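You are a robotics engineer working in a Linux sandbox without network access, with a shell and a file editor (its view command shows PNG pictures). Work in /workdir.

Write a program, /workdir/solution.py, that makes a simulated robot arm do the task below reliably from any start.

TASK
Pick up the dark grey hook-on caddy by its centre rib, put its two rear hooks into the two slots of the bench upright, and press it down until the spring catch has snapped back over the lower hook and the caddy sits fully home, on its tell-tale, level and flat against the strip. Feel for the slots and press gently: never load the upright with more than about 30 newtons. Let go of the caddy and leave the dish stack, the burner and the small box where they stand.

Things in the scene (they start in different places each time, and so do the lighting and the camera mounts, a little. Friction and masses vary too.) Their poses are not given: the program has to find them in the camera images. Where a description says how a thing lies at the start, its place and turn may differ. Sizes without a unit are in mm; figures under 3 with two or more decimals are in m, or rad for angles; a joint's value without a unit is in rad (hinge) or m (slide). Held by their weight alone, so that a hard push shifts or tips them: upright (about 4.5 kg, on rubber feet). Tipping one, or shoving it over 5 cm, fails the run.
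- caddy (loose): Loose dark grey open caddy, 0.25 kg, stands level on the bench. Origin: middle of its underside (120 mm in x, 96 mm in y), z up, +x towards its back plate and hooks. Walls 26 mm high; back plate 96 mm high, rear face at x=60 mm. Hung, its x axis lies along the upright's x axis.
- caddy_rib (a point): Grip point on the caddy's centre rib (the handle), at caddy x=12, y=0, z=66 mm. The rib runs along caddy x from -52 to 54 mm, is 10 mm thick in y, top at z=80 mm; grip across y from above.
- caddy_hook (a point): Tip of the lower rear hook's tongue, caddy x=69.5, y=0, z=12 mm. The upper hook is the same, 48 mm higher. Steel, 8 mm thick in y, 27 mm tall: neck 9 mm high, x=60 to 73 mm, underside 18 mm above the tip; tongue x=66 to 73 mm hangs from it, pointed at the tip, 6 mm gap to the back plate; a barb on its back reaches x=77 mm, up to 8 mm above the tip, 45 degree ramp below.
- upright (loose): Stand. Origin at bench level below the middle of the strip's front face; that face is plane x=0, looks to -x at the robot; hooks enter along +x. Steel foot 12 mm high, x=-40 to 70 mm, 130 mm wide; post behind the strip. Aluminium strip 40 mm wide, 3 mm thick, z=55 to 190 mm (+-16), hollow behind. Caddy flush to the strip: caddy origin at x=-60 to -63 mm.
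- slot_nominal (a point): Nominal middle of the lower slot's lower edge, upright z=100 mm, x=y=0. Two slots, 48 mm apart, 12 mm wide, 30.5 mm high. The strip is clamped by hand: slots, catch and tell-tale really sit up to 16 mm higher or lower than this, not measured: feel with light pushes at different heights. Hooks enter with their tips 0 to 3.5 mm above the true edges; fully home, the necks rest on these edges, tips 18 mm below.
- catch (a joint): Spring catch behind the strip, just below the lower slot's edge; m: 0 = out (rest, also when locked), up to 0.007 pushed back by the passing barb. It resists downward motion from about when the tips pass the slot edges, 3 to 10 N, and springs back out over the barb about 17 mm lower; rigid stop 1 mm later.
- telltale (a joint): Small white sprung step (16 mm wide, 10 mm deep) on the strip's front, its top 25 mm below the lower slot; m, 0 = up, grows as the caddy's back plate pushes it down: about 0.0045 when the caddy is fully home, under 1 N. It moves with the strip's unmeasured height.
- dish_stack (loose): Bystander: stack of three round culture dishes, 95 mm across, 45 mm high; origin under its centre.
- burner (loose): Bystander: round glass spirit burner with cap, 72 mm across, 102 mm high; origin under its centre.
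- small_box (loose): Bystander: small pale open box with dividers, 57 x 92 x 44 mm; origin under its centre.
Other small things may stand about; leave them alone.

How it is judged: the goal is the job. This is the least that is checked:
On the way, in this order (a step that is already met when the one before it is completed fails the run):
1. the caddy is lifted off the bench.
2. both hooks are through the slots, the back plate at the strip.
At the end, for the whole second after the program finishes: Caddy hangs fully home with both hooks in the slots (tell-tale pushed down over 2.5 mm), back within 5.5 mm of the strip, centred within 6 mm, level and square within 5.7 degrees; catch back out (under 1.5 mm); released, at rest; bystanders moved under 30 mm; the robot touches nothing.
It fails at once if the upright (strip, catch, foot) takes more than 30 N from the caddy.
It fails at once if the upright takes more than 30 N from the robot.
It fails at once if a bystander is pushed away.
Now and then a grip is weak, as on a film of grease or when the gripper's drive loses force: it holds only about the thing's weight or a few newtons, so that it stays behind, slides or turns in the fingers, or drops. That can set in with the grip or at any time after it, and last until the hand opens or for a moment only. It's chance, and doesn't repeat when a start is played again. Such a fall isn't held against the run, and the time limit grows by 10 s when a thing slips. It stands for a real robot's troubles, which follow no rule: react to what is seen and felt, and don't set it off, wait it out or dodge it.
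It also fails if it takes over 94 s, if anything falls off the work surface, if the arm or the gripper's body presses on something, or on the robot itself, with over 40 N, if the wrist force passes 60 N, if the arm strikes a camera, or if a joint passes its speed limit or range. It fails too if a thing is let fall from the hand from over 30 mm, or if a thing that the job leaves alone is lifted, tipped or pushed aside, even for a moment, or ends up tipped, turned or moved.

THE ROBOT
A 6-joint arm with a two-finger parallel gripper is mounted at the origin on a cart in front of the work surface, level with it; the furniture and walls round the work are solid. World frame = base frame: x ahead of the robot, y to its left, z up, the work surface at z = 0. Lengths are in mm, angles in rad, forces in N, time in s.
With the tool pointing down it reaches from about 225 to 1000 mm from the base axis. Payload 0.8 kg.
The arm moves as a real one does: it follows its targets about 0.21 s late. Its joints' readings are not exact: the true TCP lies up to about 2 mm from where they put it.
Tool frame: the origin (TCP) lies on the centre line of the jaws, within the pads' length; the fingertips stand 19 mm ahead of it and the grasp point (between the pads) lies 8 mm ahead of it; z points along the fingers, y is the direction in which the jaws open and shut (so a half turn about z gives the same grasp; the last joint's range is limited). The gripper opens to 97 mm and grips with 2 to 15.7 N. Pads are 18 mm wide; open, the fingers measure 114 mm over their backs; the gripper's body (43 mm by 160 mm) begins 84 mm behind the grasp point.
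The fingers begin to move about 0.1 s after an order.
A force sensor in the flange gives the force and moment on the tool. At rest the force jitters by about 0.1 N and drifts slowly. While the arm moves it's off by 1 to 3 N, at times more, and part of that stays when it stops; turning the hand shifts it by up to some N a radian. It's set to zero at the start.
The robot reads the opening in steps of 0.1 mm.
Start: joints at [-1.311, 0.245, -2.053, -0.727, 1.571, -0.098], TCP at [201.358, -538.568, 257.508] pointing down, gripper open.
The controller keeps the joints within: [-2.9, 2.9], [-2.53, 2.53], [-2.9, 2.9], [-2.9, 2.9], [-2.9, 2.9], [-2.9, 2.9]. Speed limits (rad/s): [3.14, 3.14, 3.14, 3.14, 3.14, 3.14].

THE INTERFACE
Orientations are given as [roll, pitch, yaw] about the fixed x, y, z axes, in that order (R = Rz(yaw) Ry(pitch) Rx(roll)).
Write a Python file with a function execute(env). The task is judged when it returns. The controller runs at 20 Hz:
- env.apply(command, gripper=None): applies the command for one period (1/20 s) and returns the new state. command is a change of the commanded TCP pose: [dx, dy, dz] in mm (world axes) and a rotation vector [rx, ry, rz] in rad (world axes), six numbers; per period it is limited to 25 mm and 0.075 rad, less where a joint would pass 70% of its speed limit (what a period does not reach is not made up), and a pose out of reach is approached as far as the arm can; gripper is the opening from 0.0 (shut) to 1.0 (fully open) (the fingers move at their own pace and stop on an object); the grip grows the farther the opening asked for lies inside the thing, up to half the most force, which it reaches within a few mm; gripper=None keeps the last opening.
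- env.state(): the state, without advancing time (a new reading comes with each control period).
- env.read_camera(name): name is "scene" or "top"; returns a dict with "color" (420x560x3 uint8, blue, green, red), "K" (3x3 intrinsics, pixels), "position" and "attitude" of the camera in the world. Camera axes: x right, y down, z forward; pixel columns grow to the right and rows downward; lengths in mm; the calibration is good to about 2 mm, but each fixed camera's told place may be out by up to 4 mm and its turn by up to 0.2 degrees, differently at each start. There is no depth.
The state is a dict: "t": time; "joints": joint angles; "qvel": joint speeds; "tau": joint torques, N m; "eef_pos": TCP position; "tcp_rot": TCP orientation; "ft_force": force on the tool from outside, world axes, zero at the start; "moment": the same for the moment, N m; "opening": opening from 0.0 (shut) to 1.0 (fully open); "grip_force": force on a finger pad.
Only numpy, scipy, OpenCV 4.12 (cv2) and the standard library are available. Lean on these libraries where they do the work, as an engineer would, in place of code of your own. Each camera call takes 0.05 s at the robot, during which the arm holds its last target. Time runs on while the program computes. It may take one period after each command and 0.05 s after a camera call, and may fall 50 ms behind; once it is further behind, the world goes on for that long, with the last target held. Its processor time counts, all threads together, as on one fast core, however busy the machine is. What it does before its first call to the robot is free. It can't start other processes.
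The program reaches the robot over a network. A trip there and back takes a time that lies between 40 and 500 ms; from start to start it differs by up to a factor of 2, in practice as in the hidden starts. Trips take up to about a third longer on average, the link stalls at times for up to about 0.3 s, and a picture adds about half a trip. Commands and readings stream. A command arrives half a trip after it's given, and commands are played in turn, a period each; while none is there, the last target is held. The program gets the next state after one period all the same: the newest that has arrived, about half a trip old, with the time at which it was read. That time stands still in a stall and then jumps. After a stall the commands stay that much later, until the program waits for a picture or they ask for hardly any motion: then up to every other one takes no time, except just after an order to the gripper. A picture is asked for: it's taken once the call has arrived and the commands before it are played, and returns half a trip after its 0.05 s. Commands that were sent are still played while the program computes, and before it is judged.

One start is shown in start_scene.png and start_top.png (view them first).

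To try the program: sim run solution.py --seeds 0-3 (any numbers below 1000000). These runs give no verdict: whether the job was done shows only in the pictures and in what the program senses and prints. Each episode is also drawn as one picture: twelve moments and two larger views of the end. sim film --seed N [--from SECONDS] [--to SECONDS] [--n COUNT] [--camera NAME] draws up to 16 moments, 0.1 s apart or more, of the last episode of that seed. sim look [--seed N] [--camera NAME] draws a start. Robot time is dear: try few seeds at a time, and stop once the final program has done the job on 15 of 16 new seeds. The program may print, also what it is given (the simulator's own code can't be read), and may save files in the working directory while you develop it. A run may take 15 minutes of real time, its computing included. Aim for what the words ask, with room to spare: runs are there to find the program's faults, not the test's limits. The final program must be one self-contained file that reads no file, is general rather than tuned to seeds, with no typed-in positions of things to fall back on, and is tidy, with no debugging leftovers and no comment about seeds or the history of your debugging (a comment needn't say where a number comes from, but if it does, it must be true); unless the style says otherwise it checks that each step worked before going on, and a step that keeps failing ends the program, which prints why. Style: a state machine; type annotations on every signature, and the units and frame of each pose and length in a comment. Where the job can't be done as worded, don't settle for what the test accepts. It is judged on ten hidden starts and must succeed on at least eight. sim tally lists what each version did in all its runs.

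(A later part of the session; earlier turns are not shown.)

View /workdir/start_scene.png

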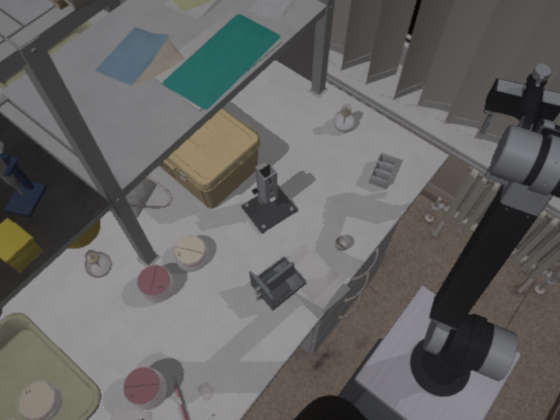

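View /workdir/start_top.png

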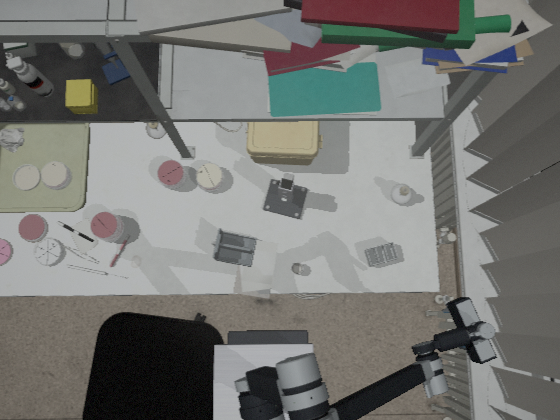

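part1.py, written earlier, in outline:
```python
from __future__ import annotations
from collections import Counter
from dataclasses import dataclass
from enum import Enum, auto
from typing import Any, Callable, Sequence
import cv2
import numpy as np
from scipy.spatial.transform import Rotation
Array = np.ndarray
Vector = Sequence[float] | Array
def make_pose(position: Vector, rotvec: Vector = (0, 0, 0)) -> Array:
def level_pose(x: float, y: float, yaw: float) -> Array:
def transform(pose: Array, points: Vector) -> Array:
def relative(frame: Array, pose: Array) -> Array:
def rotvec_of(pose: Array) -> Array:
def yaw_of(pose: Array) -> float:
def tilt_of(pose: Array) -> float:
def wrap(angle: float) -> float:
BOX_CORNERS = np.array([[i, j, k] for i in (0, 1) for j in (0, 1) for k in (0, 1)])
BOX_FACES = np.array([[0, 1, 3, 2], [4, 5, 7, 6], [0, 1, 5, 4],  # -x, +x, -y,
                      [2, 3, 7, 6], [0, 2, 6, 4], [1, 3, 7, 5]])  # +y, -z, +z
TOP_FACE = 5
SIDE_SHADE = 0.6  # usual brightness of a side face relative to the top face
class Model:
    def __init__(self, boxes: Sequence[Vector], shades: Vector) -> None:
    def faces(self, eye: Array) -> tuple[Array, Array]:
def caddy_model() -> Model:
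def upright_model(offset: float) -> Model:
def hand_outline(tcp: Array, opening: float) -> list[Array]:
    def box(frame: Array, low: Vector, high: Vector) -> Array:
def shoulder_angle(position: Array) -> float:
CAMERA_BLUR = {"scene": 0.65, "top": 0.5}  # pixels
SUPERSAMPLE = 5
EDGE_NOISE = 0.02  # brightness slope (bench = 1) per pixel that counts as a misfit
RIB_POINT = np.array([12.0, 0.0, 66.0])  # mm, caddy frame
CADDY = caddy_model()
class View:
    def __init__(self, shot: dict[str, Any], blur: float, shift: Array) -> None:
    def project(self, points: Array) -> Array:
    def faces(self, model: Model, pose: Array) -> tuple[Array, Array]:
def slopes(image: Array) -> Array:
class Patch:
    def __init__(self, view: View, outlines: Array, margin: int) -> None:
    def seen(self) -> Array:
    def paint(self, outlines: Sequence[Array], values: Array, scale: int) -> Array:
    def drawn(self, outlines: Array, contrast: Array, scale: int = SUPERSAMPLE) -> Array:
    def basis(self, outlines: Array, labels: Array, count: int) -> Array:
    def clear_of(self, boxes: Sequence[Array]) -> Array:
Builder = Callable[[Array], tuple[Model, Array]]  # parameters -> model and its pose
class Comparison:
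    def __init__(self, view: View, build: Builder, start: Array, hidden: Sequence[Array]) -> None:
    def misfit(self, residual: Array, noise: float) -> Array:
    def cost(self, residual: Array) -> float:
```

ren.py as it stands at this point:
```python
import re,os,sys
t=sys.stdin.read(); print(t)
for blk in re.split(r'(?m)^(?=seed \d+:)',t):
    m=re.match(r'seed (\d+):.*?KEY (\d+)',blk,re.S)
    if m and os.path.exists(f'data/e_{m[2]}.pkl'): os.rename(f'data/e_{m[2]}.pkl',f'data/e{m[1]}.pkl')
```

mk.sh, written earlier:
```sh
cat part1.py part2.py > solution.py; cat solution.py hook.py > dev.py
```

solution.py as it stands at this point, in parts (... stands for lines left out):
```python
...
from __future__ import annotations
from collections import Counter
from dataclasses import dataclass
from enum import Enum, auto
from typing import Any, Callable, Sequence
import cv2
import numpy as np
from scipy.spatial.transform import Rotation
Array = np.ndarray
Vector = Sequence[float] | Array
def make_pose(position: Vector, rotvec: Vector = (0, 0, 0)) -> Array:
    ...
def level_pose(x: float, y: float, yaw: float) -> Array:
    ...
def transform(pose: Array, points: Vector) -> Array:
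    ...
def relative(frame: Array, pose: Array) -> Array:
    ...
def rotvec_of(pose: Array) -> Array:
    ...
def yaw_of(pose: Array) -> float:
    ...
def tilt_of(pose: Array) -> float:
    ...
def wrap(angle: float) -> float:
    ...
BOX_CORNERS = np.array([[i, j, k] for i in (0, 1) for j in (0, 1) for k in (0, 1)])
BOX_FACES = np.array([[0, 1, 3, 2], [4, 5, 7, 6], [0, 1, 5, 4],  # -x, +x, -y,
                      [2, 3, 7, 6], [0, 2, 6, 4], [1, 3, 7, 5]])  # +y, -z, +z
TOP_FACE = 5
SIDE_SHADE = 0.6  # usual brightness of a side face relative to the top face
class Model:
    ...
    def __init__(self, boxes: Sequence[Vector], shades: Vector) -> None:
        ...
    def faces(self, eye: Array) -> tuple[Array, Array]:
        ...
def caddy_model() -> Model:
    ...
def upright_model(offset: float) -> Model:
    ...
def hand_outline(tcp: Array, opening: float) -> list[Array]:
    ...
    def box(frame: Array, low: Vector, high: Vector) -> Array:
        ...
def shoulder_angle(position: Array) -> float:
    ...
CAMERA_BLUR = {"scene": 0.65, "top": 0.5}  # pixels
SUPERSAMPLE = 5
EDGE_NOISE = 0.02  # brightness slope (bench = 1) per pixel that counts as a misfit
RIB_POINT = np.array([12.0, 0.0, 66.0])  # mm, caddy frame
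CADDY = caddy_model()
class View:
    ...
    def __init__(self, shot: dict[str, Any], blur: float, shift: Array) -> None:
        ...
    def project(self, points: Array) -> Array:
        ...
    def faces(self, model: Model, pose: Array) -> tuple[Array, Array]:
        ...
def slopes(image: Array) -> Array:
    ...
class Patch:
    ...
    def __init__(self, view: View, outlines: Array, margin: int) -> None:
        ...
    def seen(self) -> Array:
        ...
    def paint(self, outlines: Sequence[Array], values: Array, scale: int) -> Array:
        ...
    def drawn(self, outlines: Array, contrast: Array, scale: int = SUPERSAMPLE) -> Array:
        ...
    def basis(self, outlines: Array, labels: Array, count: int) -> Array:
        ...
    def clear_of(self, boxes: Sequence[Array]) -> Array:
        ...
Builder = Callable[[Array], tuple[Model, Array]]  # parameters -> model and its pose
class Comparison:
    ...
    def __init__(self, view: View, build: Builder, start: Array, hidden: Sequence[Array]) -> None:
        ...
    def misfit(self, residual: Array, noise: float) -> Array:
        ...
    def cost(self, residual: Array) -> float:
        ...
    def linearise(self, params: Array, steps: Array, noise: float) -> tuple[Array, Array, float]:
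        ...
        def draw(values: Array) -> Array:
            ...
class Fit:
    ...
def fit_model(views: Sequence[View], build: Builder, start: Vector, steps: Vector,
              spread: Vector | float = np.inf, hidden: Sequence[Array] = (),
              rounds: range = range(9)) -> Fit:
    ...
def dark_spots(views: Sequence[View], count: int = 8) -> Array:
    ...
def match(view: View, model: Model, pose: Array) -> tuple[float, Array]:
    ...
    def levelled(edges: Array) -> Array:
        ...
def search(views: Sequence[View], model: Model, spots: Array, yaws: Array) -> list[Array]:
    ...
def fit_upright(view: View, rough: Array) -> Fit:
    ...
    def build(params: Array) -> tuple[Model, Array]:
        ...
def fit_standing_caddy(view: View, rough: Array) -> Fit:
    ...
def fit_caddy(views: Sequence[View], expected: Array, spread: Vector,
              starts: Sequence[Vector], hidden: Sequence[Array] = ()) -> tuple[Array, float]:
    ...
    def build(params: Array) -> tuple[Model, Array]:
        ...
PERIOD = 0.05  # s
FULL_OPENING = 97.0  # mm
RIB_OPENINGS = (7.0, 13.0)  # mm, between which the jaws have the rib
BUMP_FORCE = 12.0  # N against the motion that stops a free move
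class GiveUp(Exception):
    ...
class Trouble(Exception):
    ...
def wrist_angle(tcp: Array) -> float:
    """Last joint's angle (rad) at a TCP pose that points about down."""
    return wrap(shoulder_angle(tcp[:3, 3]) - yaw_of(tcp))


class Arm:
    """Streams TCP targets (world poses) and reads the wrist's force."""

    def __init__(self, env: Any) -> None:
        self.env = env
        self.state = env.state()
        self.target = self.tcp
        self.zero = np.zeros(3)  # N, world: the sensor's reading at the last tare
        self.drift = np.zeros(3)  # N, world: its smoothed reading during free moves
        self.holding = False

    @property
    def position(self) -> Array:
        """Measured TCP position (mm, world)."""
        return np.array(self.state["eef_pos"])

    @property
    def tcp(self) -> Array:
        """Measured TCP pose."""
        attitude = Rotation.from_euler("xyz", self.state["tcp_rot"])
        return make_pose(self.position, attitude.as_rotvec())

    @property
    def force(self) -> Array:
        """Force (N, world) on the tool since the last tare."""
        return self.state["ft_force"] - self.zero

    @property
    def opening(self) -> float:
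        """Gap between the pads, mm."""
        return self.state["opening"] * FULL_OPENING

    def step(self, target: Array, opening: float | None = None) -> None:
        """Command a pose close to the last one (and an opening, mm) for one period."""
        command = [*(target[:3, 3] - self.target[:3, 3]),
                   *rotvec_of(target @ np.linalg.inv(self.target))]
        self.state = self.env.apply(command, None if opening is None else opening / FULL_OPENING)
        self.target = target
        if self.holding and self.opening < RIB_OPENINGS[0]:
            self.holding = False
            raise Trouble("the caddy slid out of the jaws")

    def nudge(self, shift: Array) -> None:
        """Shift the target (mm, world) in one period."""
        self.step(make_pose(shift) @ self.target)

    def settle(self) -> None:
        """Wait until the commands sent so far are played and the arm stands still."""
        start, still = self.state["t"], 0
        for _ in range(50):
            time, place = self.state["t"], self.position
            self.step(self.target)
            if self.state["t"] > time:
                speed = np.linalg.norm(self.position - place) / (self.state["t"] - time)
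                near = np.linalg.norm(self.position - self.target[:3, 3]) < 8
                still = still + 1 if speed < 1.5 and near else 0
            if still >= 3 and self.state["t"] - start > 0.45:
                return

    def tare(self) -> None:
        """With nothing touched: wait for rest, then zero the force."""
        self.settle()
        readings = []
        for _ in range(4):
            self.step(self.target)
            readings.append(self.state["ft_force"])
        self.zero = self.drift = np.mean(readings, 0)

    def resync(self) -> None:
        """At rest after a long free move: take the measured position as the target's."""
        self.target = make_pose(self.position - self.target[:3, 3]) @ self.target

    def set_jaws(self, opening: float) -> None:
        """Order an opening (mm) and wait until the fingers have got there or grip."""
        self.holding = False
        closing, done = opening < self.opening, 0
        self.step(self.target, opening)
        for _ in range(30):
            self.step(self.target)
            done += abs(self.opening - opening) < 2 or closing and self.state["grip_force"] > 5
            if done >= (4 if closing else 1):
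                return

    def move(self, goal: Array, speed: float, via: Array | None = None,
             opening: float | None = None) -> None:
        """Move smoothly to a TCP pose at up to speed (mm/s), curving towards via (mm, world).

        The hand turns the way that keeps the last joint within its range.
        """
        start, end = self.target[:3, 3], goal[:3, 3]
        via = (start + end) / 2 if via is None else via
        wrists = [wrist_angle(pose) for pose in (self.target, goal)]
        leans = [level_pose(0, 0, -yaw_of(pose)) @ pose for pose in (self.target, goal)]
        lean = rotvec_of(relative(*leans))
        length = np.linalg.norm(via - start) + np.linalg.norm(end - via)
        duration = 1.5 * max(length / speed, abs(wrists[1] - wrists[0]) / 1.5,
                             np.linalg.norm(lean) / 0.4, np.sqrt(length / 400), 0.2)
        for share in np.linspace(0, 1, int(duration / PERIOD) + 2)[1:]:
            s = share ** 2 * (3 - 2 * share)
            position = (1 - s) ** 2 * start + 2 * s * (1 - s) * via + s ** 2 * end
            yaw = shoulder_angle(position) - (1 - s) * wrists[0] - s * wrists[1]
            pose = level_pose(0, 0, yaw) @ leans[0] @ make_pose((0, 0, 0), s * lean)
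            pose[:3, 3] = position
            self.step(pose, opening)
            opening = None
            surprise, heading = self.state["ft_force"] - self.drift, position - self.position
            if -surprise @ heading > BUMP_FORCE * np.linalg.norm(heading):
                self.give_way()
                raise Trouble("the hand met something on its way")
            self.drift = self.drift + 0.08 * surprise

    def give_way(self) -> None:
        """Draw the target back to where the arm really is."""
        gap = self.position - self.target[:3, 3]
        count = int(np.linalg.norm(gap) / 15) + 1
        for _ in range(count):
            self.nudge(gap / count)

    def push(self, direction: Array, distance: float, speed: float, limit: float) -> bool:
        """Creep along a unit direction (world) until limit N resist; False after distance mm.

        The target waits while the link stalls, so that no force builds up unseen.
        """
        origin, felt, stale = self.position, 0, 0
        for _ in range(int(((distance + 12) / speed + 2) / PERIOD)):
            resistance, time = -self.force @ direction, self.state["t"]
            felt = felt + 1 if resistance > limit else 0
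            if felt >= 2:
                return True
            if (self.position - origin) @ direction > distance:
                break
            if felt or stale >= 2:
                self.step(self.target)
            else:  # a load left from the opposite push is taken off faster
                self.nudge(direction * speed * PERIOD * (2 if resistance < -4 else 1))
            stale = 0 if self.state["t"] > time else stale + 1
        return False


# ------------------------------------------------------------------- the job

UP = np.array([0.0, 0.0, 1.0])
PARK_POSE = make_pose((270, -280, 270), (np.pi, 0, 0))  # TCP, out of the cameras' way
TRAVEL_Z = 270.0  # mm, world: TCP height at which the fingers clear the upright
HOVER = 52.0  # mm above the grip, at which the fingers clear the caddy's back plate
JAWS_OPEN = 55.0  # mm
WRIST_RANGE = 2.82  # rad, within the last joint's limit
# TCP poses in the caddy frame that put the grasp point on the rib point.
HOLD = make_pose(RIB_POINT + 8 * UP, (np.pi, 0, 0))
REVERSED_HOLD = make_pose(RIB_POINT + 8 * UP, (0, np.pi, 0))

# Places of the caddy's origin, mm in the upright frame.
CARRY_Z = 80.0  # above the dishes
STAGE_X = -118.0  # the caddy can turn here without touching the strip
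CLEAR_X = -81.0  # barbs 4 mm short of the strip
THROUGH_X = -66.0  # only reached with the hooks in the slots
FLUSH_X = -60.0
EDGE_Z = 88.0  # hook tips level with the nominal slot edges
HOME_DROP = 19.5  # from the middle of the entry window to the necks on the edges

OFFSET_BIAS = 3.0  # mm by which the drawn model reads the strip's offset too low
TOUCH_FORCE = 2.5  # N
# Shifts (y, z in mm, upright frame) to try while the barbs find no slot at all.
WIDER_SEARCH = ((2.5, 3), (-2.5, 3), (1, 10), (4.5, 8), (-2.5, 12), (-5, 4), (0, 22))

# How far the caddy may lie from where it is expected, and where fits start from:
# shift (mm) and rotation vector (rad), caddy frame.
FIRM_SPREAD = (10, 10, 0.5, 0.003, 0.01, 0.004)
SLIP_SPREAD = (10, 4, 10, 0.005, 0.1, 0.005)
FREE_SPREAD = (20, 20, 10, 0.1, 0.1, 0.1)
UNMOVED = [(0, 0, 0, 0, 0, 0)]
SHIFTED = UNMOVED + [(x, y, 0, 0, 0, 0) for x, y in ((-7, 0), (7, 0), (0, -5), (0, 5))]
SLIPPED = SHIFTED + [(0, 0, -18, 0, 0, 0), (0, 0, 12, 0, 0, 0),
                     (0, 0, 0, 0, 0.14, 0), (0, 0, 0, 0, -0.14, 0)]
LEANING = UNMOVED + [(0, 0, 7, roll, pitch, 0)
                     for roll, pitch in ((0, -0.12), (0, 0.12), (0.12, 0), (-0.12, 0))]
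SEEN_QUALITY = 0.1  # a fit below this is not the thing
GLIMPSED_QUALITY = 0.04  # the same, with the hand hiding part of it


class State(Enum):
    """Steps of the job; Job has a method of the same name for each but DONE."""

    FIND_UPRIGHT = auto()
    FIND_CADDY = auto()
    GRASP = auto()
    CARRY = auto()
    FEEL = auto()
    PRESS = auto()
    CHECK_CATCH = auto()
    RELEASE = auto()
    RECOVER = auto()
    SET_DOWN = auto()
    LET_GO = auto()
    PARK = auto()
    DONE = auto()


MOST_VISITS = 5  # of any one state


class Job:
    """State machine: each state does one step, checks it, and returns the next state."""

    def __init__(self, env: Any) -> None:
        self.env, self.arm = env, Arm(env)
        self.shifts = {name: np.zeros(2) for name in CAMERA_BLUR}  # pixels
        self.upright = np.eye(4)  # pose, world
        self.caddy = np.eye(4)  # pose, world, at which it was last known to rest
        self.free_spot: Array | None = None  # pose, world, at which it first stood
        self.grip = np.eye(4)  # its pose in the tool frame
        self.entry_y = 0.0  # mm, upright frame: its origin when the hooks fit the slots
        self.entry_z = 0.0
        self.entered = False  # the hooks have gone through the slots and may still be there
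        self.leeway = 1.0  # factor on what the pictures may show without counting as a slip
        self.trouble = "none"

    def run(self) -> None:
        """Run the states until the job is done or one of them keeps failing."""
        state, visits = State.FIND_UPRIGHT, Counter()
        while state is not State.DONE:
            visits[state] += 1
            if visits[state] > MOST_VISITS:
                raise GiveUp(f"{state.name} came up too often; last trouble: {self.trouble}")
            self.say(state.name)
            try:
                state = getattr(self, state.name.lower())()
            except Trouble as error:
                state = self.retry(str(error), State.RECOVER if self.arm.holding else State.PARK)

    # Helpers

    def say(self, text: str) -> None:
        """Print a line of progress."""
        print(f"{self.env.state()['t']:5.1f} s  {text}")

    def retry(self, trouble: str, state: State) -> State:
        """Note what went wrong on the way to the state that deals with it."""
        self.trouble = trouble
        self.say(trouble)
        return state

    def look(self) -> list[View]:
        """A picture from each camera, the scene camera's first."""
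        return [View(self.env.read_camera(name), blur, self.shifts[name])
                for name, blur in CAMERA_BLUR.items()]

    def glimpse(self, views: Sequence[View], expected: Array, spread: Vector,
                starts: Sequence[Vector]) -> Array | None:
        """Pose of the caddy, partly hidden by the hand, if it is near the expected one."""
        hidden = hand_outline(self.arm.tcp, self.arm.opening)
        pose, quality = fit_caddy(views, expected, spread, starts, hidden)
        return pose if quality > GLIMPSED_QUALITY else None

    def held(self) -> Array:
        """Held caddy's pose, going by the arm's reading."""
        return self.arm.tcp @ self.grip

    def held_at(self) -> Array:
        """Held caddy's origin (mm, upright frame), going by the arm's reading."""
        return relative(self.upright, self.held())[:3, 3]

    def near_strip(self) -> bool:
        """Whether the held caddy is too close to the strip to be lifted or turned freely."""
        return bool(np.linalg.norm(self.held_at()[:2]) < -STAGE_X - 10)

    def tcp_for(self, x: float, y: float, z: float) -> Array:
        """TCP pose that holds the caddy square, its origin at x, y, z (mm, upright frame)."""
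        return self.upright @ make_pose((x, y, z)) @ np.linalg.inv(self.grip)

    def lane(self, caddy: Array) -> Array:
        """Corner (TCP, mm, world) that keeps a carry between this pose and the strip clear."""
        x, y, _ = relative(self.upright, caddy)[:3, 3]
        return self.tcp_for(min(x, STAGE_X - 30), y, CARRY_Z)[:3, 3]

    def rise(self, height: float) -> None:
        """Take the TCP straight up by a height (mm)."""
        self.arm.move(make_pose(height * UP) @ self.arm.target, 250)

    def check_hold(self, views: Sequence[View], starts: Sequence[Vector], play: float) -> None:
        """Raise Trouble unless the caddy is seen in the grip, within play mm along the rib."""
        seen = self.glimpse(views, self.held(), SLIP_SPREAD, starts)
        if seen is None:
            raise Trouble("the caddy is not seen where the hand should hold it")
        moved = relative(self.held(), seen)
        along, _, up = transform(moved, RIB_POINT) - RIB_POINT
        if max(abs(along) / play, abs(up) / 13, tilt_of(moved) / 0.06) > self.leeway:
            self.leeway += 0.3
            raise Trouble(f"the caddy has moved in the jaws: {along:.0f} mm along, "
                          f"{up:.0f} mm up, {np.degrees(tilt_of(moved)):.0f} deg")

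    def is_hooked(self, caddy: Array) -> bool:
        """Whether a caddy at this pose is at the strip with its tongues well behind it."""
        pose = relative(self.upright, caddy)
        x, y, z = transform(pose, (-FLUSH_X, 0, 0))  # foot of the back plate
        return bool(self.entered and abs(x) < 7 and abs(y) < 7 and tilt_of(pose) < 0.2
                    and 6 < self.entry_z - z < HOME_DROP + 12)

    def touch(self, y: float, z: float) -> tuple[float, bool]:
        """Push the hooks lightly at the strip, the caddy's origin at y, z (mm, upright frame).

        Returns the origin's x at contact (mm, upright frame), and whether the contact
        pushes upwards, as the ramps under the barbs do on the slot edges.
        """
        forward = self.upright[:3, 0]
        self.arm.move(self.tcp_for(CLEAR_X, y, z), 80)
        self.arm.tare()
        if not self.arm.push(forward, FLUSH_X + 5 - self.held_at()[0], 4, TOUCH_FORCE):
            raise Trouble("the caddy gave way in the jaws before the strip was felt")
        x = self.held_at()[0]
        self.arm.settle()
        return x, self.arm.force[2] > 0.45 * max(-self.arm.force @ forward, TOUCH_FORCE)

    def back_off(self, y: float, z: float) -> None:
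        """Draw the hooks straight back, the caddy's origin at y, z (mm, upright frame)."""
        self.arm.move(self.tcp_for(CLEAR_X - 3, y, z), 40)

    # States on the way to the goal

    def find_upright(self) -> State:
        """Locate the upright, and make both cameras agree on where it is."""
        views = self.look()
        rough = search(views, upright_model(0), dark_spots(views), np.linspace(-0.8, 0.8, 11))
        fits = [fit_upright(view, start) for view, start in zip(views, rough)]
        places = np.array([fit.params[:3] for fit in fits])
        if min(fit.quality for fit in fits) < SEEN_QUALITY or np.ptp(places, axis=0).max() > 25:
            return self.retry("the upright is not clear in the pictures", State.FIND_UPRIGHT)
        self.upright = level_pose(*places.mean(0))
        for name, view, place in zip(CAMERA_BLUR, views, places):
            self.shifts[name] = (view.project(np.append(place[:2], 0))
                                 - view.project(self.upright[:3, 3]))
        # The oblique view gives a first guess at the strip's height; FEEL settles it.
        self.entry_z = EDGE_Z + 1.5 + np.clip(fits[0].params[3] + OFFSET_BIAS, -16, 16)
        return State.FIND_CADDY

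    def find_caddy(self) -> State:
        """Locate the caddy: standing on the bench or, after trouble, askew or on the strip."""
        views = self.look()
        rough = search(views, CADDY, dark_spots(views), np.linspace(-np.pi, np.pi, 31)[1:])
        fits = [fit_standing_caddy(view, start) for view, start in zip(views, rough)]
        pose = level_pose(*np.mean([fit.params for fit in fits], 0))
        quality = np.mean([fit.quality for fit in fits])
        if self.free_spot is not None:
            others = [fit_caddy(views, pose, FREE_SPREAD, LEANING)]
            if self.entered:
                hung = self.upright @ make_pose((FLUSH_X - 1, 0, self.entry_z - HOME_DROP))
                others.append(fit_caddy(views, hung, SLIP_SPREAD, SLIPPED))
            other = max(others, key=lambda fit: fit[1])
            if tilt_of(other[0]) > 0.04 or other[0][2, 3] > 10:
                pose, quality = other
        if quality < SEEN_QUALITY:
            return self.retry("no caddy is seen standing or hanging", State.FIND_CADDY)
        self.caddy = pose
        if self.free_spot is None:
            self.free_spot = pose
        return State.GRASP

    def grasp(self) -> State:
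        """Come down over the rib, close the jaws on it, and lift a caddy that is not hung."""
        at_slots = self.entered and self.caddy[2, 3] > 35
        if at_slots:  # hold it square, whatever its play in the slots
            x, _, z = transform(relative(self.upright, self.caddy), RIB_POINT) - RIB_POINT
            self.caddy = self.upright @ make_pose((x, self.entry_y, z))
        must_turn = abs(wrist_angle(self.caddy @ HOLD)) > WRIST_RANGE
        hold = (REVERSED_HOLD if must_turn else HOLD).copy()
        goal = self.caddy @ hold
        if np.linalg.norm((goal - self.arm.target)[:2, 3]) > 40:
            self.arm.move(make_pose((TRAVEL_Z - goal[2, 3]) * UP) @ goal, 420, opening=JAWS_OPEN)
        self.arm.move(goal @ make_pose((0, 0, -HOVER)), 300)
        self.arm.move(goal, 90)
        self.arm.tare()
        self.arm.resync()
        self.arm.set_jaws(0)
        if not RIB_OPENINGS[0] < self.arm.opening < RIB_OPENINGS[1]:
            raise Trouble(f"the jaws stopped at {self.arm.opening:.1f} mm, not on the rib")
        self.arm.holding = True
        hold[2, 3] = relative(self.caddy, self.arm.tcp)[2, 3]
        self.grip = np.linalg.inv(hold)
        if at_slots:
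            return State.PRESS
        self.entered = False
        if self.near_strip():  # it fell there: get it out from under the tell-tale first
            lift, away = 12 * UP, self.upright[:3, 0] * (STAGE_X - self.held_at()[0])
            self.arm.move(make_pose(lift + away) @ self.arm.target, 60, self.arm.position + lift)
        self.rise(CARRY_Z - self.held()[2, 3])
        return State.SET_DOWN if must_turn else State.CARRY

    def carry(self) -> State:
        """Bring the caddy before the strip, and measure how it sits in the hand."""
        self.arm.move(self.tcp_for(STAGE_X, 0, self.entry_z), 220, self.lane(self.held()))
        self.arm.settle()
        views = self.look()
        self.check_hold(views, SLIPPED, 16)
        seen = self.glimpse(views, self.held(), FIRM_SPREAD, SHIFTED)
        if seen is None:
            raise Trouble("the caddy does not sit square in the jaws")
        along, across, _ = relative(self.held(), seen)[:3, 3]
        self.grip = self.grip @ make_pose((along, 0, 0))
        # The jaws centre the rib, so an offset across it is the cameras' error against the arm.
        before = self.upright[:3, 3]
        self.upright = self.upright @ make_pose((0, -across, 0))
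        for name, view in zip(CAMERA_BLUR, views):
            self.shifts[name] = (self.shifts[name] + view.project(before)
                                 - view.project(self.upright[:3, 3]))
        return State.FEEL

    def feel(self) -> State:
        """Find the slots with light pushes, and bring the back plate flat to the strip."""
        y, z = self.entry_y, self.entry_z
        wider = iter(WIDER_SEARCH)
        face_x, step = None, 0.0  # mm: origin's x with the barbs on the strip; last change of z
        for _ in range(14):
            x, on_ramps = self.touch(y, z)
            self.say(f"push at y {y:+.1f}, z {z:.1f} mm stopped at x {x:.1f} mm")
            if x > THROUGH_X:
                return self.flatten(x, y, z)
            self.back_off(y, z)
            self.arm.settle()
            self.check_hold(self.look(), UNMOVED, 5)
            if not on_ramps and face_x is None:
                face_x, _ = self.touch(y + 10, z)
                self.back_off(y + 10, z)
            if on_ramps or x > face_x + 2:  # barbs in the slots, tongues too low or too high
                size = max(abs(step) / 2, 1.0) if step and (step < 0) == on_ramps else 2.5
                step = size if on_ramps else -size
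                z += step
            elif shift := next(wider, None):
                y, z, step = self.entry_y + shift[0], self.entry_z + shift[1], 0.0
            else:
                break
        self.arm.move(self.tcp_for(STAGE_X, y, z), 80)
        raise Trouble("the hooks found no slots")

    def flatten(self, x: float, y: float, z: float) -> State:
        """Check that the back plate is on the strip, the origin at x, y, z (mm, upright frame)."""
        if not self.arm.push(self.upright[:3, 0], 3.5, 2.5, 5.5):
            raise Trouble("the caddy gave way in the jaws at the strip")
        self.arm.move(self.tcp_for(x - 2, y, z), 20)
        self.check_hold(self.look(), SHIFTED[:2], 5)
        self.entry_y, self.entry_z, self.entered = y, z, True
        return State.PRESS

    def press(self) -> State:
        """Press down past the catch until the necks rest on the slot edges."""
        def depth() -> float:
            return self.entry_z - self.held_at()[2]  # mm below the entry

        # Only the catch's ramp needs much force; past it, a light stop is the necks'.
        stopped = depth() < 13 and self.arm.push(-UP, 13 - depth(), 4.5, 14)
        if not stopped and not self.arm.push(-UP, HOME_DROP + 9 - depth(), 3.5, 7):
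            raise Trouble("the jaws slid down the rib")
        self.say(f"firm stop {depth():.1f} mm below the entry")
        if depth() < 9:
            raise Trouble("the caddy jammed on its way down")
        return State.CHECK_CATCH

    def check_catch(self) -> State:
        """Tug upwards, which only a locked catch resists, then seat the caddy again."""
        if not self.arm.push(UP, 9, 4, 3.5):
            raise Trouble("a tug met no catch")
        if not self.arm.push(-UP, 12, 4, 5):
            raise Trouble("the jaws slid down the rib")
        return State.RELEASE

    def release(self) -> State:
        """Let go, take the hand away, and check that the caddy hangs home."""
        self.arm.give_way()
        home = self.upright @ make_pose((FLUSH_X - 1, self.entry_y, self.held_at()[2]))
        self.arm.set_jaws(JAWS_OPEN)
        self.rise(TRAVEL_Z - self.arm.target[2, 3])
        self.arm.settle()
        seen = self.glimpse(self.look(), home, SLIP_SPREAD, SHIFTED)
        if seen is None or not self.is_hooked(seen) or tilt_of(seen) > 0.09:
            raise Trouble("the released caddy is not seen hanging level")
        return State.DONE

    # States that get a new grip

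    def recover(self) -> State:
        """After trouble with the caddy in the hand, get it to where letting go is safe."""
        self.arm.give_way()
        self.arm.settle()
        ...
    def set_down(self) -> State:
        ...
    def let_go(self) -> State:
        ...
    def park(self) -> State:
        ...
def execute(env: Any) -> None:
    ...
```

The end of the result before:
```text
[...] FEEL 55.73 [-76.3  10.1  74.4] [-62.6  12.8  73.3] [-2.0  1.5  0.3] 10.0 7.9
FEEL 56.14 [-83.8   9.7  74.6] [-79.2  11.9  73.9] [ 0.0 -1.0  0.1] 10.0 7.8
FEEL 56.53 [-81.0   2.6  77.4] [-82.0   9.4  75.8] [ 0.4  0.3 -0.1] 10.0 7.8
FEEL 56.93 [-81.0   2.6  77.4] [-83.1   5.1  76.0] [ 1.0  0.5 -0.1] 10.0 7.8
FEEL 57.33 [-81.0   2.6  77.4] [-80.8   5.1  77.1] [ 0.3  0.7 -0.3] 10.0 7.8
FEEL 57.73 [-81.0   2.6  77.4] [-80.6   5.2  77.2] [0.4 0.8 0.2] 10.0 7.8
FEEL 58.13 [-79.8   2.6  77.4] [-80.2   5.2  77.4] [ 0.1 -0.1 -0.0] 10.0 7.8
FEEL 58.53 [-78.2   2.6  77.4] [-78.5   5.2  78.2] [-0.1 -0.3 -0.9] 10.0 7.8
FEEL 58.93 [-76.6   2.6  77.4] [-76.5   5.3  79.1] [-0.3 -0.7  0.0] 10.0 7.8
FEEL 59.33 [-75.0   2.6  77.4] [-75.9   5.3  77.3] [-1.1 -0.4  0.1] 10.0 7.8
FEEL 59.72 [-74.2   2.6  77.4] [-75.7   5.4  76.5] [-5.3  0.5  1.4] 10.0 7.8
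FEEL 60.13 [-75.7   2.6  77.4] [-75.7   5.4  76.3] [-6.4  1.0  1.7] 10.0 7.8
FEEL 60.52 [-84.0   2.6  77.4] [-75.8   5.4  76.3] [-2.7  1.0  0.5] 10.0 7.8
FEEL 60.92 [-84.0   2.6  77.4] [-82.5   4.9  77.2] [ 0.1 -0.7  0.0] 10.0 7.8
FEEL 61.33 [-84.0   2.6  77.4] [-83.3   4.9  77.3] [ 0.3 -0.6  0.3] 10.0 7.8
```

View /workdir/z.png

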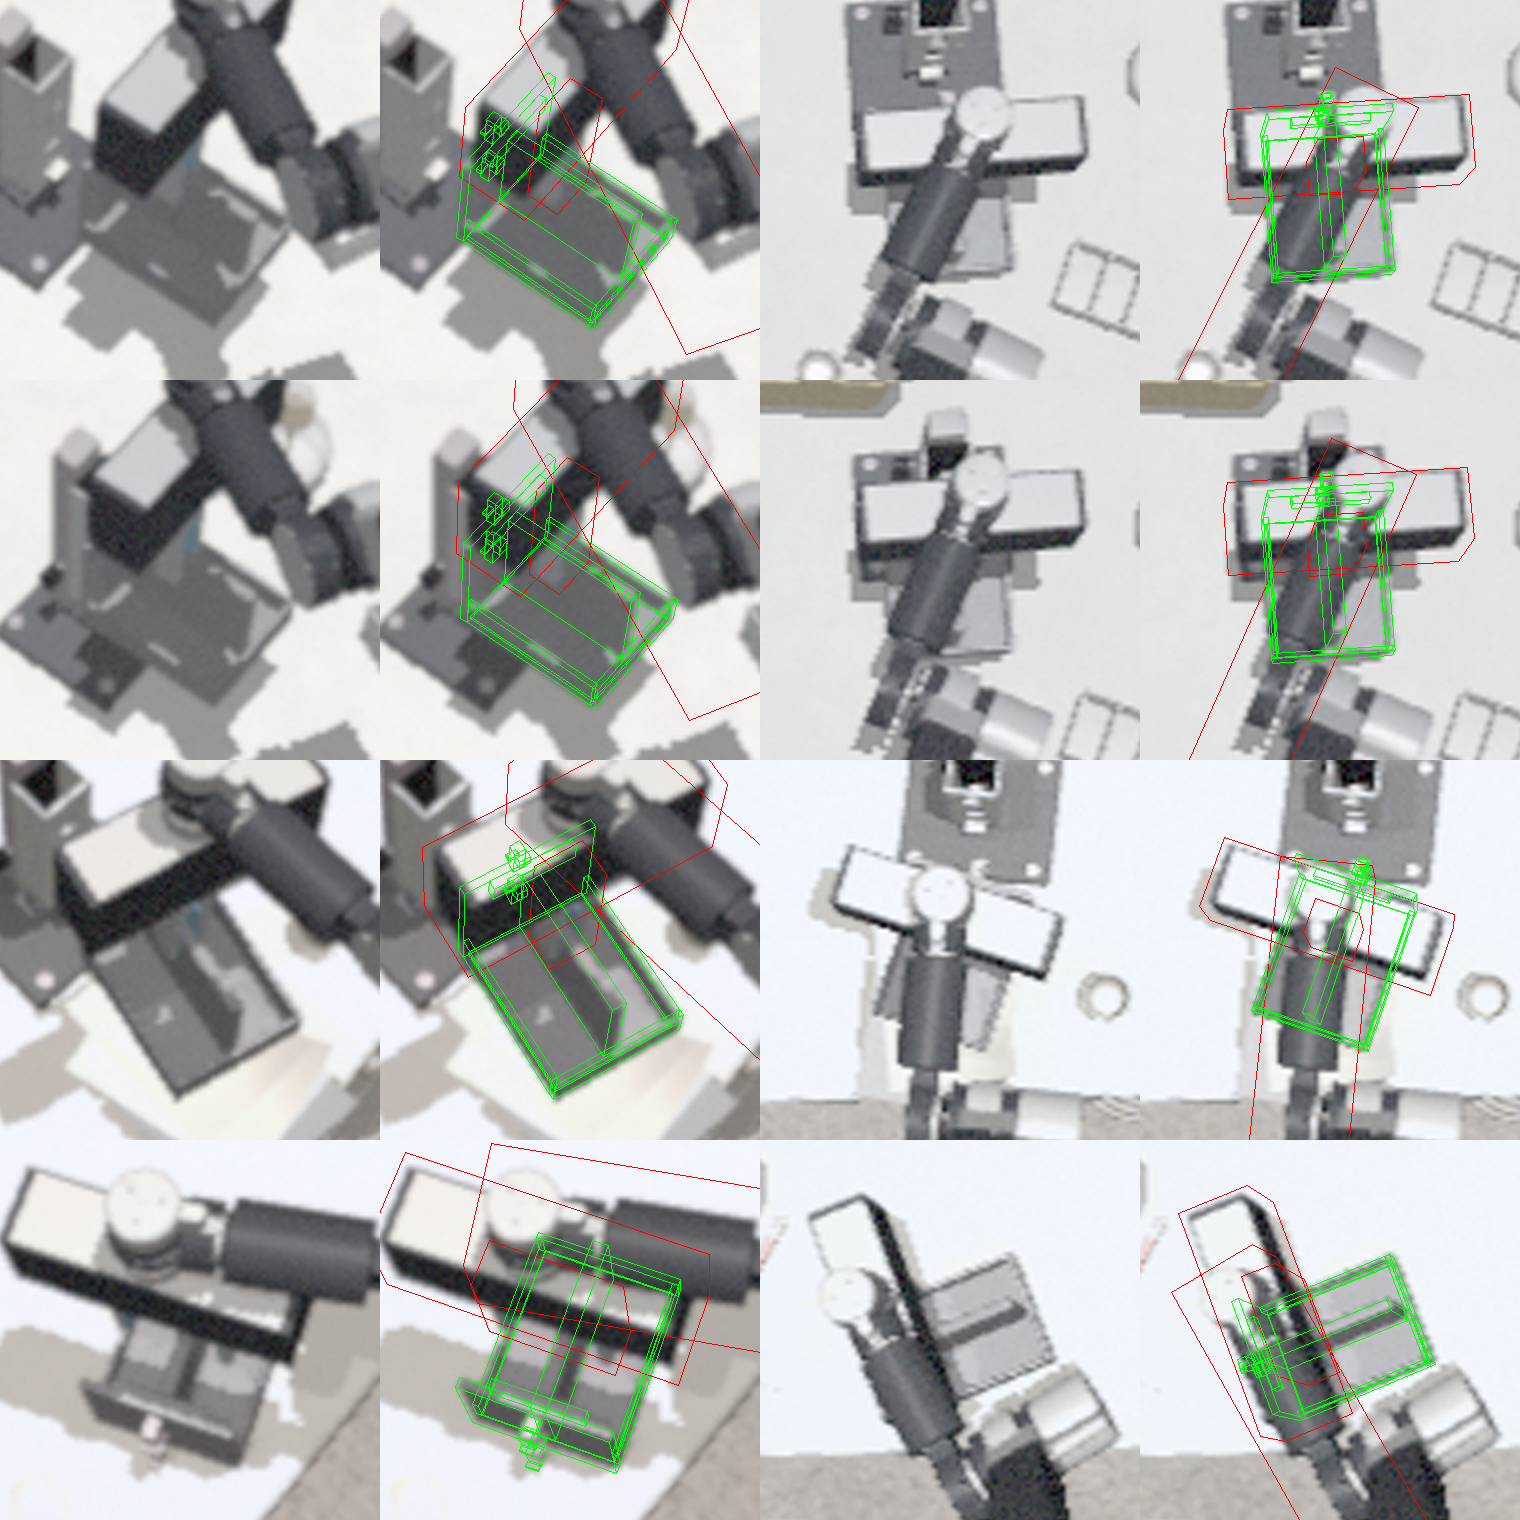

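```bash
cd /workdir; export OMP_NUM_THREADS=1 OPENBLAS_NUM_THREADS=1; cat > t8.py <<'E'
from part1 import *
import pickle,time,sys
cv2.setNumThreads(1)
np.set_printoptions(suppress=True,linewidth=220,precision=1,floatmode='fixed')
SP=(10, 4, 10, 0.005, 0.1, 0.005)
ST=[(0,0,0,0,0,0),(-7,0,0,0,0,0),(7,0,0,0,0,0),(0,5,0,0,0,0),(0,-5,0,0,0,0),(0,0,-18,0,0,0),(0,0,0,0,.14,0),(0,0,0,0,-.14,0)]
def agree(V,T,H,eps):
    a=b=0
    for v in V:
        o,l=v.faces(CADDY,T); p=Patch(v,o,4); m=p.drawn(o,CADDY.contrast[l]).reshape(-1,2); s=p.seen().reshape(-1,2); c=p.clear_of(H)[::2]
        s=s/np.sqrt((s**2).sum(1,keepdims=True)+eps**2); n=np.linalg.norm(m,axis=1)
        a+=((m*s).sum(1)*n*c).sum(); b+=(n*n*c).sum()
    return a/b
sd=sys.argv[1]
d=pickle.load(open(f'data/e{sd}.pkl','rb')); P=d['pics']; n=0
for k in range(0,len(P),2):
    if P[k][3] not in('CARRY','FEEL'): continue
    n+=1
    if n>2: break
    V=[View(P[k+i][1],CAMERA_BLUR[P[k+i][0]],d['shifts'][P[k+i][0]]) for i in (0,1)]
    s=P[k][2]; tcp=make_pose(s['eef_pos'],Rotation.from_euler('xyz',s['tcp_rot']).as_rotvec()); H=hand_outline(tcp,10)
    print(sd,P[k][3])
    for p in ((0,0,0,0),(0,0,-16,0),(0,0,0,.08),(0,0,0,-.2),(0,0,0,.5),(0,0,0,-.5),(-30,20,0,0),(0,150,0,0)):
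        exp=tcp@P[k][4]@np.linalg.inv(make_pose(RIB_POINT+p[:3],(0,p[3],0))@make_pose(-RIB_POINT))
        T,q=fit_caddy(V,exp,SP,ST,H);D=relative(exp,T)
        print('   ',p,transform(D,RIB_POINT)-RIB_POINT,(rotvec_of(D)*57.3)[1].round(1),round(q,2),'agree %.2f %.2f   at exp %.2f'%(agree(V,T,H,.01),agree(V,T,H,.025),agree(V,exp,H,.01)))
E
for s in 0 1 2 3; do python3 t8.py $s > o$s.txt & done; wait; cat o0.txt o1.txt o2.txt o3.txt
```

```text
0 CARRY
    (0, 0, 0, 0) [-5.4  0.5  1.6] -1.5 0.15 agree 0.75 0.72   at exp 0.59
    (0, 0, -16, 0) [ -5.6   0.6 -14.1] -1.5 0.15 agree 0.75 0.72   at exp -0.09
    (0, 0, 0, 0.08) [-5.3  0.5  1.9] 3.2 0.15 agree 0.75 0.72   at exp 0.35
    (0, 0, 0, -0.2) [-5.3  0.3 -0.1] -12.9 0.15 agree 0.76 0.72   at exp 0.56
    (0, 0, 0, 0.5) [ 2.5  0.9 13.7] 8.5 -0.02 agree 0.49 0.45   at exp 0.38
    (0, 0, 0, -0.5) [-2.2  0.4 -2.1] -27.5 0.12 agree 0.73 0.70   at exp 0.37
    (-30, 20, 0, 0) [-0.3 -3.0  0.1] -12.7 -0.14 agree 0.01 0.01   at exp -0.01
    (0, 150, 0, 0) [ 0.5 -0.1 -2.2] 11.0 -0.21 agree 0.04 0.03   at exp 0.04
0 FEEL
    (0, 0, 0, 0) [-0.5  0.6  0.3] -0.9 0.1 agree 0.50 0.47   at exp 0.50
    (0, 0, -16, 0) [ -0.7   0.8 -15.2] -0.9 0.1 agree 0.50 0.47   at exp -0.07
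    (0, 0, 0, 0.08) [-0.5  0.6  0.4] 3.7 0.1 agree 0.50 0.47   at exp 0.41
    (0, 0, 0, -0.2) [-0.5  0.6  0.2] -12.2 0.1 agree 0.50 0.47   at exp 0.35
    (0, 0, 0, 0.5) [-1.2 -0.5  0.7] 5.3 -0.05 agree 0.14 0.13   at exp 0.16
    (0, 0, 0, -0.5) [ 3.8  0.8 -5.7] -10.1 -0.06 agree 0.31 0.26   at exp 0.22
    (-30, 20, 0, 0) [-10.7   2.1  -5.7] -14.7 -0.22 agree -0.10 -0.09   at exp 0.09
    (0, 150, 0, 0) [ 1.8 -1.0 -8.6] 15.5 -0.18 agree 0.11 0.10   at exp 0.03
1 CARRY
    (0, 0, 0, 0) [5.3 1.4 2.1] -0.5 0.13 agree 0.77 0.73   at exp 0.70
    (0, 0, -16, 0) [  5.1   1.5 -13.4] -0.6 0.12 agree 0.77 0.73   at exp 0.13
    (0, 0, 0, 0.08) [5.4 1.3 1.3] 4.1 0.13 agree 0.77 0.73   at exp 0.86
    (0, 0, 0, -0.2) [ 1.9 -3.4 -6.9] -10.3 0.02 agree 0.62 0.56   at exp 0.52
    (0, 0, 0, 0.5) [4.7 0.4 1.2] 20.8 0.01 agree 0.64 0.59   at exp 0.11
    (0, 0, 0, -0.5) [ 2.0 -1.5  0.2] -16.8 -0.05 agree 0.46 0.42   at exp 0.19
    (-30, 20, 0, 0) [-3.8  2.0  1.0] -10.4 -0.15 agree -0.04 -0.00   at exp 0.02
    (0, 150, 0, 0) [  3.6  -0.8 -12.2] -8.8 -0.3 agree 0.01 0.00   at exp -0.02
1 FEEL
    (0, 0, 0, 0) [-1.6  2.6  4.2] -1.4 0.06 agree 0.49 0.50   at exp 0.47
    (0, 0, -16, 0) [ -1.6   2.5 -11.8] -1.5 0.06 agree 0.49 0.50   at exp 0.03
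    (0, 0, 0, 0.08) [-1.5  2.7  5.1] 2.8 0.06 agree 0.49 0.51   at exp 0.29
    (0, 0, 0, -0.2) [-2.0  2.4  3.2] -12.7 0.06 agree 0.49 0.50   at exp 0.15
    (0, 0, 0, 0.5) [ 1.2 -4.5  1.5] 13.5 -0.08 agree 0.15 0.16   at exp -0.05
    (0, 0, 0, -0.5) [-3.6 -1.1 -1.7] -14.0 -0.1 agree 0.24 0.22   at exp 0.14
    (-30, 20, 0, 0) [-1.6 -0.3  1.6] -13.1 -0.1 agree -0.07 -0.04   at exp 0.01
    (0, 150, 0, 0) [1.5 1.6 1.4] -11.2 -0.25 agree 0.04 0.02   at exp 0.05
2 CARRY
    (0, 0, 0, 0) [ 3.2  6.0 -0.6] 0.8 0.14 agree 0.48 0.49   at exp 0.31
    (0, 0, -16, 0) [  3.0   6.2 -16.1] 0.7 0.14 agree 0.49 0.49   at exp 0.21
    (0, 0, 0, 0.08) [ 3.4  5.7 -1.7] 5.4 0.13 agree 0.48 0.48   at exp 0.39
    (0, 0, 0, -0.2) [ 3.6  6.0 -0.3] -10.4 0.14 agree 0.48 0.48   at exp 0.14
    (0, 0, 0, 0.5) [2.1 5.9 8.7] 13.0 -0.0 agree 0.12 0.14   at exp 0.18
    (0, 0, 0, -0.5) [ 0.1  6.3 -2.8] -2.1 -0.02 agree 0.39 0.37   at exp 0.16
    (-30, 20, 0, 0) [-2.9 -0.3 10.2] -9.5 -0.07 agree -0.01 -0.01   at exp 0.01
    (0, 150, 0, 0) [-2.6 -2.4 -2.8] -7.9 -0.15 agree -0.05 -0.05   at exp -0.09
2 FEEL
    (0, 0, 0, 0) [-0.9  2.6  4.1] -1.0 0.1 agree 0.46 0.47   at exp 0.42
    (0, 0, -16, 0) [  0.3   2.1 -14.4] -0.3 0.1 agree 0.45 0.46   at exp -0.04
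    (0, 0, 0, 0.08) [0.2 2.1 1.5] 3.8 0.1 agree 0.45 0.46   at exp 0.35
    (0, 0, 0, -0.2) [-0.5  2.2  2.0] -12.2 0.1 agree 0.45 0.47   at exp 0.23
    (0, 0, 0, 0.5) [-0.7  3.2 16.9] 11.3 0.01 agree 0.16 0.18   at exp 0.02
    (0, 0, 0, -0.5) [-1.7  3.9 -1.2] 0.9 -0.05 agree 0.29 0.28   at exp 0.20
    (-30, 20, 0, 0) [-2.5  0.5  5.1] -11.2 -0.1 agree -0.26 -0.23   at exp -0.21
    (0, 150, 0, 0) [1.9 2.8 0.1] -9.0 -0.19 agree -0.04 -0.06   at exp -0.01
3 CARRY
    (0, 0, 0, 0) [1.1 0.5 1.5] 0.6 0.06 agree 0.86 0.79   at exp 0.88
    (0, 0, -16, 0) [  1.2   0.4 -14.7] 0.7 0.07 agree 0.86 0.79   at exp 0.34
    (0, 0, 0, 0.08) [1.3 0.6 1.7] 5.2 0.07 agree 0.85 0.78   at exp 0.68
    (0, 0, 0, -0.2) [0.9 0.3 1.3] -10.4 0.06 agree 0.87 0.80   at exp 0.59
    (0, 0, 0, 0.5) [ 2.9 -2.6  0.5] 16.2 -0.05 agree 0.46 0.41   at exp 0.24
    (0, 0, 0, -0.5) [  0.2  -4.8 -10.8] -23.6 -0.04 agree 0.58 0.54   at exp 0.40
    (-30, 20, 0, 0) [-0.6 -2.4 -3.1] -11.8 -0.17 agree 0.01 0.00   at exp 0.12
    (0, 150, 0, 0) [ 2.7  0.4 -6.9] -9.9 -0.15 agree 0.06 0.06   at exp 0.02
3 FEEL
    (0, 0, 0, 0) [0.9 0.7 0.3] 0.2 0.01 agree 0.54 0.51   at exp 0.54
    (0, 0, -16, 0) [  1.1   0.5 -16.0] 0.4 0.01 agree 0.54 0.52   at exp 0.15
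    (0, 0, 0, 0.08) [0.8 0.3 0.0] 5.0 0.01 agree 0.54 0.52   at exp 0.33
    (0, 0, 0, -0.2) [ 1.6  0.1 -0.8] -10.4 0.01 agree 0.55 0.53   at exp 0.28
    (0, 0, 0, 0.5) [ 2.4 -3.3  1.1] 10.2 -0.06 agree 0.02 0.06   at exp -0.08
    (0, 0, 0, -0.5) [13.7  0.2 -4.8] -2.0 -0.09 agree 0.30 0.28   at exp 0.23
    (-30, 20, 0, 0) [-9.8  1.6 -9.5] -13.6 -0.12 agree -0.17 -0.13   at exp 0.07
    (0, 150, 0, 0) [-1.9  2.2  0.2] -11.6 -0.18 agree 0.04 0.03   at exp -0.04
```

```bash
cd /workdir; python3 - <<'E'
s=open('part2.py').read()
def rep(a,b):
    global s
    assert s.count(a)==1,a
    s=s.replace(a,b)
rep('''        """Command a pose close to the last one (and an opening, mm) for one period."""
        command = [*(target[:3, 3] - self.target[:3, 3]),
                   *rotvec_of(target @ np.linalg.inv(self.target))]
        self.state = self.env.apply(command, None if opening is None else opening / FULL_OPENING)
''','''        """Command a nearby pose (and an opening, mm): one period, more if it would be cut."""
        shift = target[:3, 3] - self.target[:3, 3]
        turn = rotvec_of(target @ np.linalg.inv(self.target))
        count = int(max(np.linalg.norm(shift) / 24, np.linalg.norm(turn) / 0.072)) + 1
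        for _ in range(count):
            self.state = self.env.apply(np.append(shift, turn) / count,
                                        None if opening is None else opening / FULL_OPENING)
''')
rep('''        duration = 1.5 * max(length / speed, abs(wrists[1] - wrists[0]) / 1.5,
                             np.linalg.norm(lean) / 0.4, np.sqrt(length / 400), 0.2)
''','''        wrist_turn = wrists[1] - wrists[0]
        yaw_turn = shoulder_angle(end) - shoulder_angle(start) - wrist_turn
        duration = 1.5 * max(length / speed, np.sqrt(length / 400), abs(wrist_turn) / 1.6,
                             abs(yaw_turn) / 1.3, np.linalg.norm(lean) / 0.4, 0.2)
''')
rep('''        gap = self.position - self.target[:3, 3]
        count = int(np.linalg.norm(gap) / 15) + 1
        for _ in range(count):
            self.nudge(gap / count)
''','''        self.nudge(self.position - self.target[:3, 3])
''')
rep('''GLIMPSED_QUALITY = 0.04  # the same, with the hand hiding part of it''','''GLIMPSED_QUALITY = -0.04  # the same, with the hand hiding and shading much of it''')
rep('''"""Raise Trouble unless the caddy is seen in the grip, within play mm along the rib."""''','''"""Raise Trouble if the caddy is seen to have turned, sunk, or slid over play mm along."""''')
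rep('''            raise Trouble("the caddy is not seen where the hand should hold it")
''','''            return
''')
rep('"the caddy does not sit square in the jaws"','"the caddy is not seen square in the jaws"')
rep('''        self.arm.move(self.tcp_for(CLEAR_X, y, z), 80)
''','''        self.arm.move(self.tcp_for(CLEAR_X, y, z), 80, self.tcp_for(BACK_X, y, z)[:3, 3])
''')
rep("self.tcp_for(CLEAR_X - 3, y, z), 40)","self.tcp_for(BACK_X, y, z), 40)")
rep('''CLEAR_X =''','''BACK_X = -93.0  # a run-up from here takes up the joints' friction before a push
CLEAR_X =''')
rep('''                face_x, _ = self.touch(y + 10, z)
''','''                face_x, _ = self.touch(y + 10, z)  # beside the slots
                if face_x > THROUGH_X:
                    return self.flatten(face_x, y + 10, z)
''')
rep('''        self.check_hold(self.look(), SHIFTED[:2], 5)
''','')
rep('''"""Check that the back plate is on the strip, the origin at x, y, z (mm, upright frame)."""''','''"""Feel the back plate firm on the strip, the origin at x, y, z (mm, upright frame)."""''')
a=s.index("    def release("); b=s.index("    # States that get a new grip")
s=s[:a]+'''    def release(self) -> State:
        """Let go, take the hand away, and look whether the caddy hangs home."""
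        self.arm.give_way()
        home = self.upright @ make_pose((FLUSH_X - 1, self.entry_y, self.held_at()[2]))
        self.park()
        seen, quality = fit_caddy(self.look(), home, SLIP_SPREAD, SHIFTED)
        if quality > GLIMPSED_QUALITY and self.is_hooked(seen) and tilt_of(seen) < 0.09:
            return State.DONE
        return self.retry("the released caddy is not seen hanging level", State.FIND_CADDY)

'''+s[b:]
open('part2.py','w').write(s)
E
sh mk.sh; sim run dev.py --seeds 3,5,7,11 | python3 ren.py
```

```text
seed 3: ran (40.9 s, 3.48 s of it while the program computed)
  peaks (forces smoothed over 0.04 s; joint_speed as a share of its limit): {'wrist_N': 14.64, 'joint_speed': 0.47}
  printed:
      0.0 s  FIND_UPRIGHT
      1.3 s  FIND_CADDY
      2.8 s  GRASP
     10.1 s  CARRY
          fit [ 1.2 -1.2  1.3] [0.  0.6 0.2] 0.07
          fit [ 1.4 -1.6  0.2] [0.  0.6 0.1] 0.07
     16.7 s  FEEL
     24.2 s  push at y +0.0, z 76.4 mm stopped at x -61.3 mm
     24.6 s  PRESS
     30.3 s  firm stop 19.1 mm below the entry
     30.3 s  CHECK_CATCH
     34.3 s  RELEASE
          fit [-0.7 -2.  -5.4] [-0.5 -0.6  0.1] 0.23
     39.5 s  done: the caddy hangs home and the catch holds it
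    KEY 2656103
seed 5: ran (39.99 s, 3.29 s of it while the program computed)
  peaks (forces smoothed over 0.04 s; joint_speed as a share of its limit): {'wrist_N': 17.45, 'joint_speed': 0.31}
  printed:
      0.0 s  FIND_UPRIGHT
      1.3 s  FIND_CADDY
      2.6 s  GRASP
     11.7 s  CARRY
          fit [ 2.5 -3.3 -8.7] [ 0.1 -0.5  0.2] 0.22
          fit [ 1.3 -0.8 -0.3] [0.  0.1 0. ] 0.22
     17.1 s  FEEL
     25.1 s  push at y +0.0, z 74.4 mm stopped at x -60.1 mm
     25.5 s  PRESS
     30.7 s  firm stop 18.5 mm below the entry
     30.7 s  CHECK_CATCH
     33.8 s  RELEASE
          fit [-1.3  1.8 -1.5] [ 0.3 -1.8  0.6] 0.22
     38.6 s  done: the caddy hangs home and the catch holds it
    KEY 2411794
seed 7: ran (39.98 s, 3.47 s of it while the program computed)
  peaks (forces smoothed over 0.04 s; joint_speed as a share of its limit): {'wrist_N': 16.96, 'joint_speed': 0.29}
  printed:
      0.0 s  FIND_UPRIGHT
      1.3 s  FIND_CADDY
      2.8 s  GRASP
     10.7 s  CARRY
          fit [-1.4  2.2 -3.8] [-0.1  1.7 -0.1] 0.08
          fit [-3.3  3.1 -0. ] [-0.1  0.4  0.1] 0.08
     15.7 s  FEEL
     23.6 s  push at y +0.0, z 83.0 mm stopped at x -61.1 mm
     24.0 s  PRESS
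     29.5 s  firm stop 19.1 mm below the entry
     29.5 s  CHECK_CATCH
     33.4 s  RELEASE
          fit [-1.5  0.  -3.3] [ 0.1 -1.1  0.2] 0.22
     38.6 s  done: the caddy hangs home and the catch holds it
    KEY 2674314
seed 11: ran (61.72 s, 4.72 s of it while the program computed)
  peaks (forces smoothed over 0.04 s; joint_speed as a share of its limit): {'wrist_N': 16.41, 'joint_speed': 0.33}
  printed:
      0.0 s  FIND_UPRIGHT
      1.4 s  FIND_CADDY
      3.0 s  GRASP
     13.0 s  the caddy slid out of the jaws
     13.0 s  PARK
     19.3 s  FIND_CADDY
          fit [-0.3 -0.4 -2.9] [0.7 0.2 0.1] 0.35
     21.3 s  GRASP
     29.2 s  CARRY
          fit [-11.8  -1.4   0.8] [-0.2 -0.4  0.6] 0.25
          fit [-11.5  -1.6   0.2] [-0.  -0.1  0.5] 0.25
     36.5 s  FEEL
     45.0 s  push at y +0.0, z 79.7 mm stopped at x -60.0 mm
     45.4 s  PRESS
     51.2 s  firm stop 20.8 mm below the entry
     51.2 s  CHECK_CATCH
     55.1 s  RELEASE
          fit [-0.4  0.4 -3.7] [-0.7 -2.1  0.2] 0.15
     60.3 s  done: the caddy hangs home and the catch holds it
    KEY 2431880
seed 3 drawn, picture: /workdir/pics/film_46_3.png
seed 5 drawn, picture: /workdir/pics/film_46_5.png
seed 7 drawn, picture: /workdir/pics/film_46_7.png
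seed 11 drawn, picture: /workdir/pics/film_46_11.png
4 run
```

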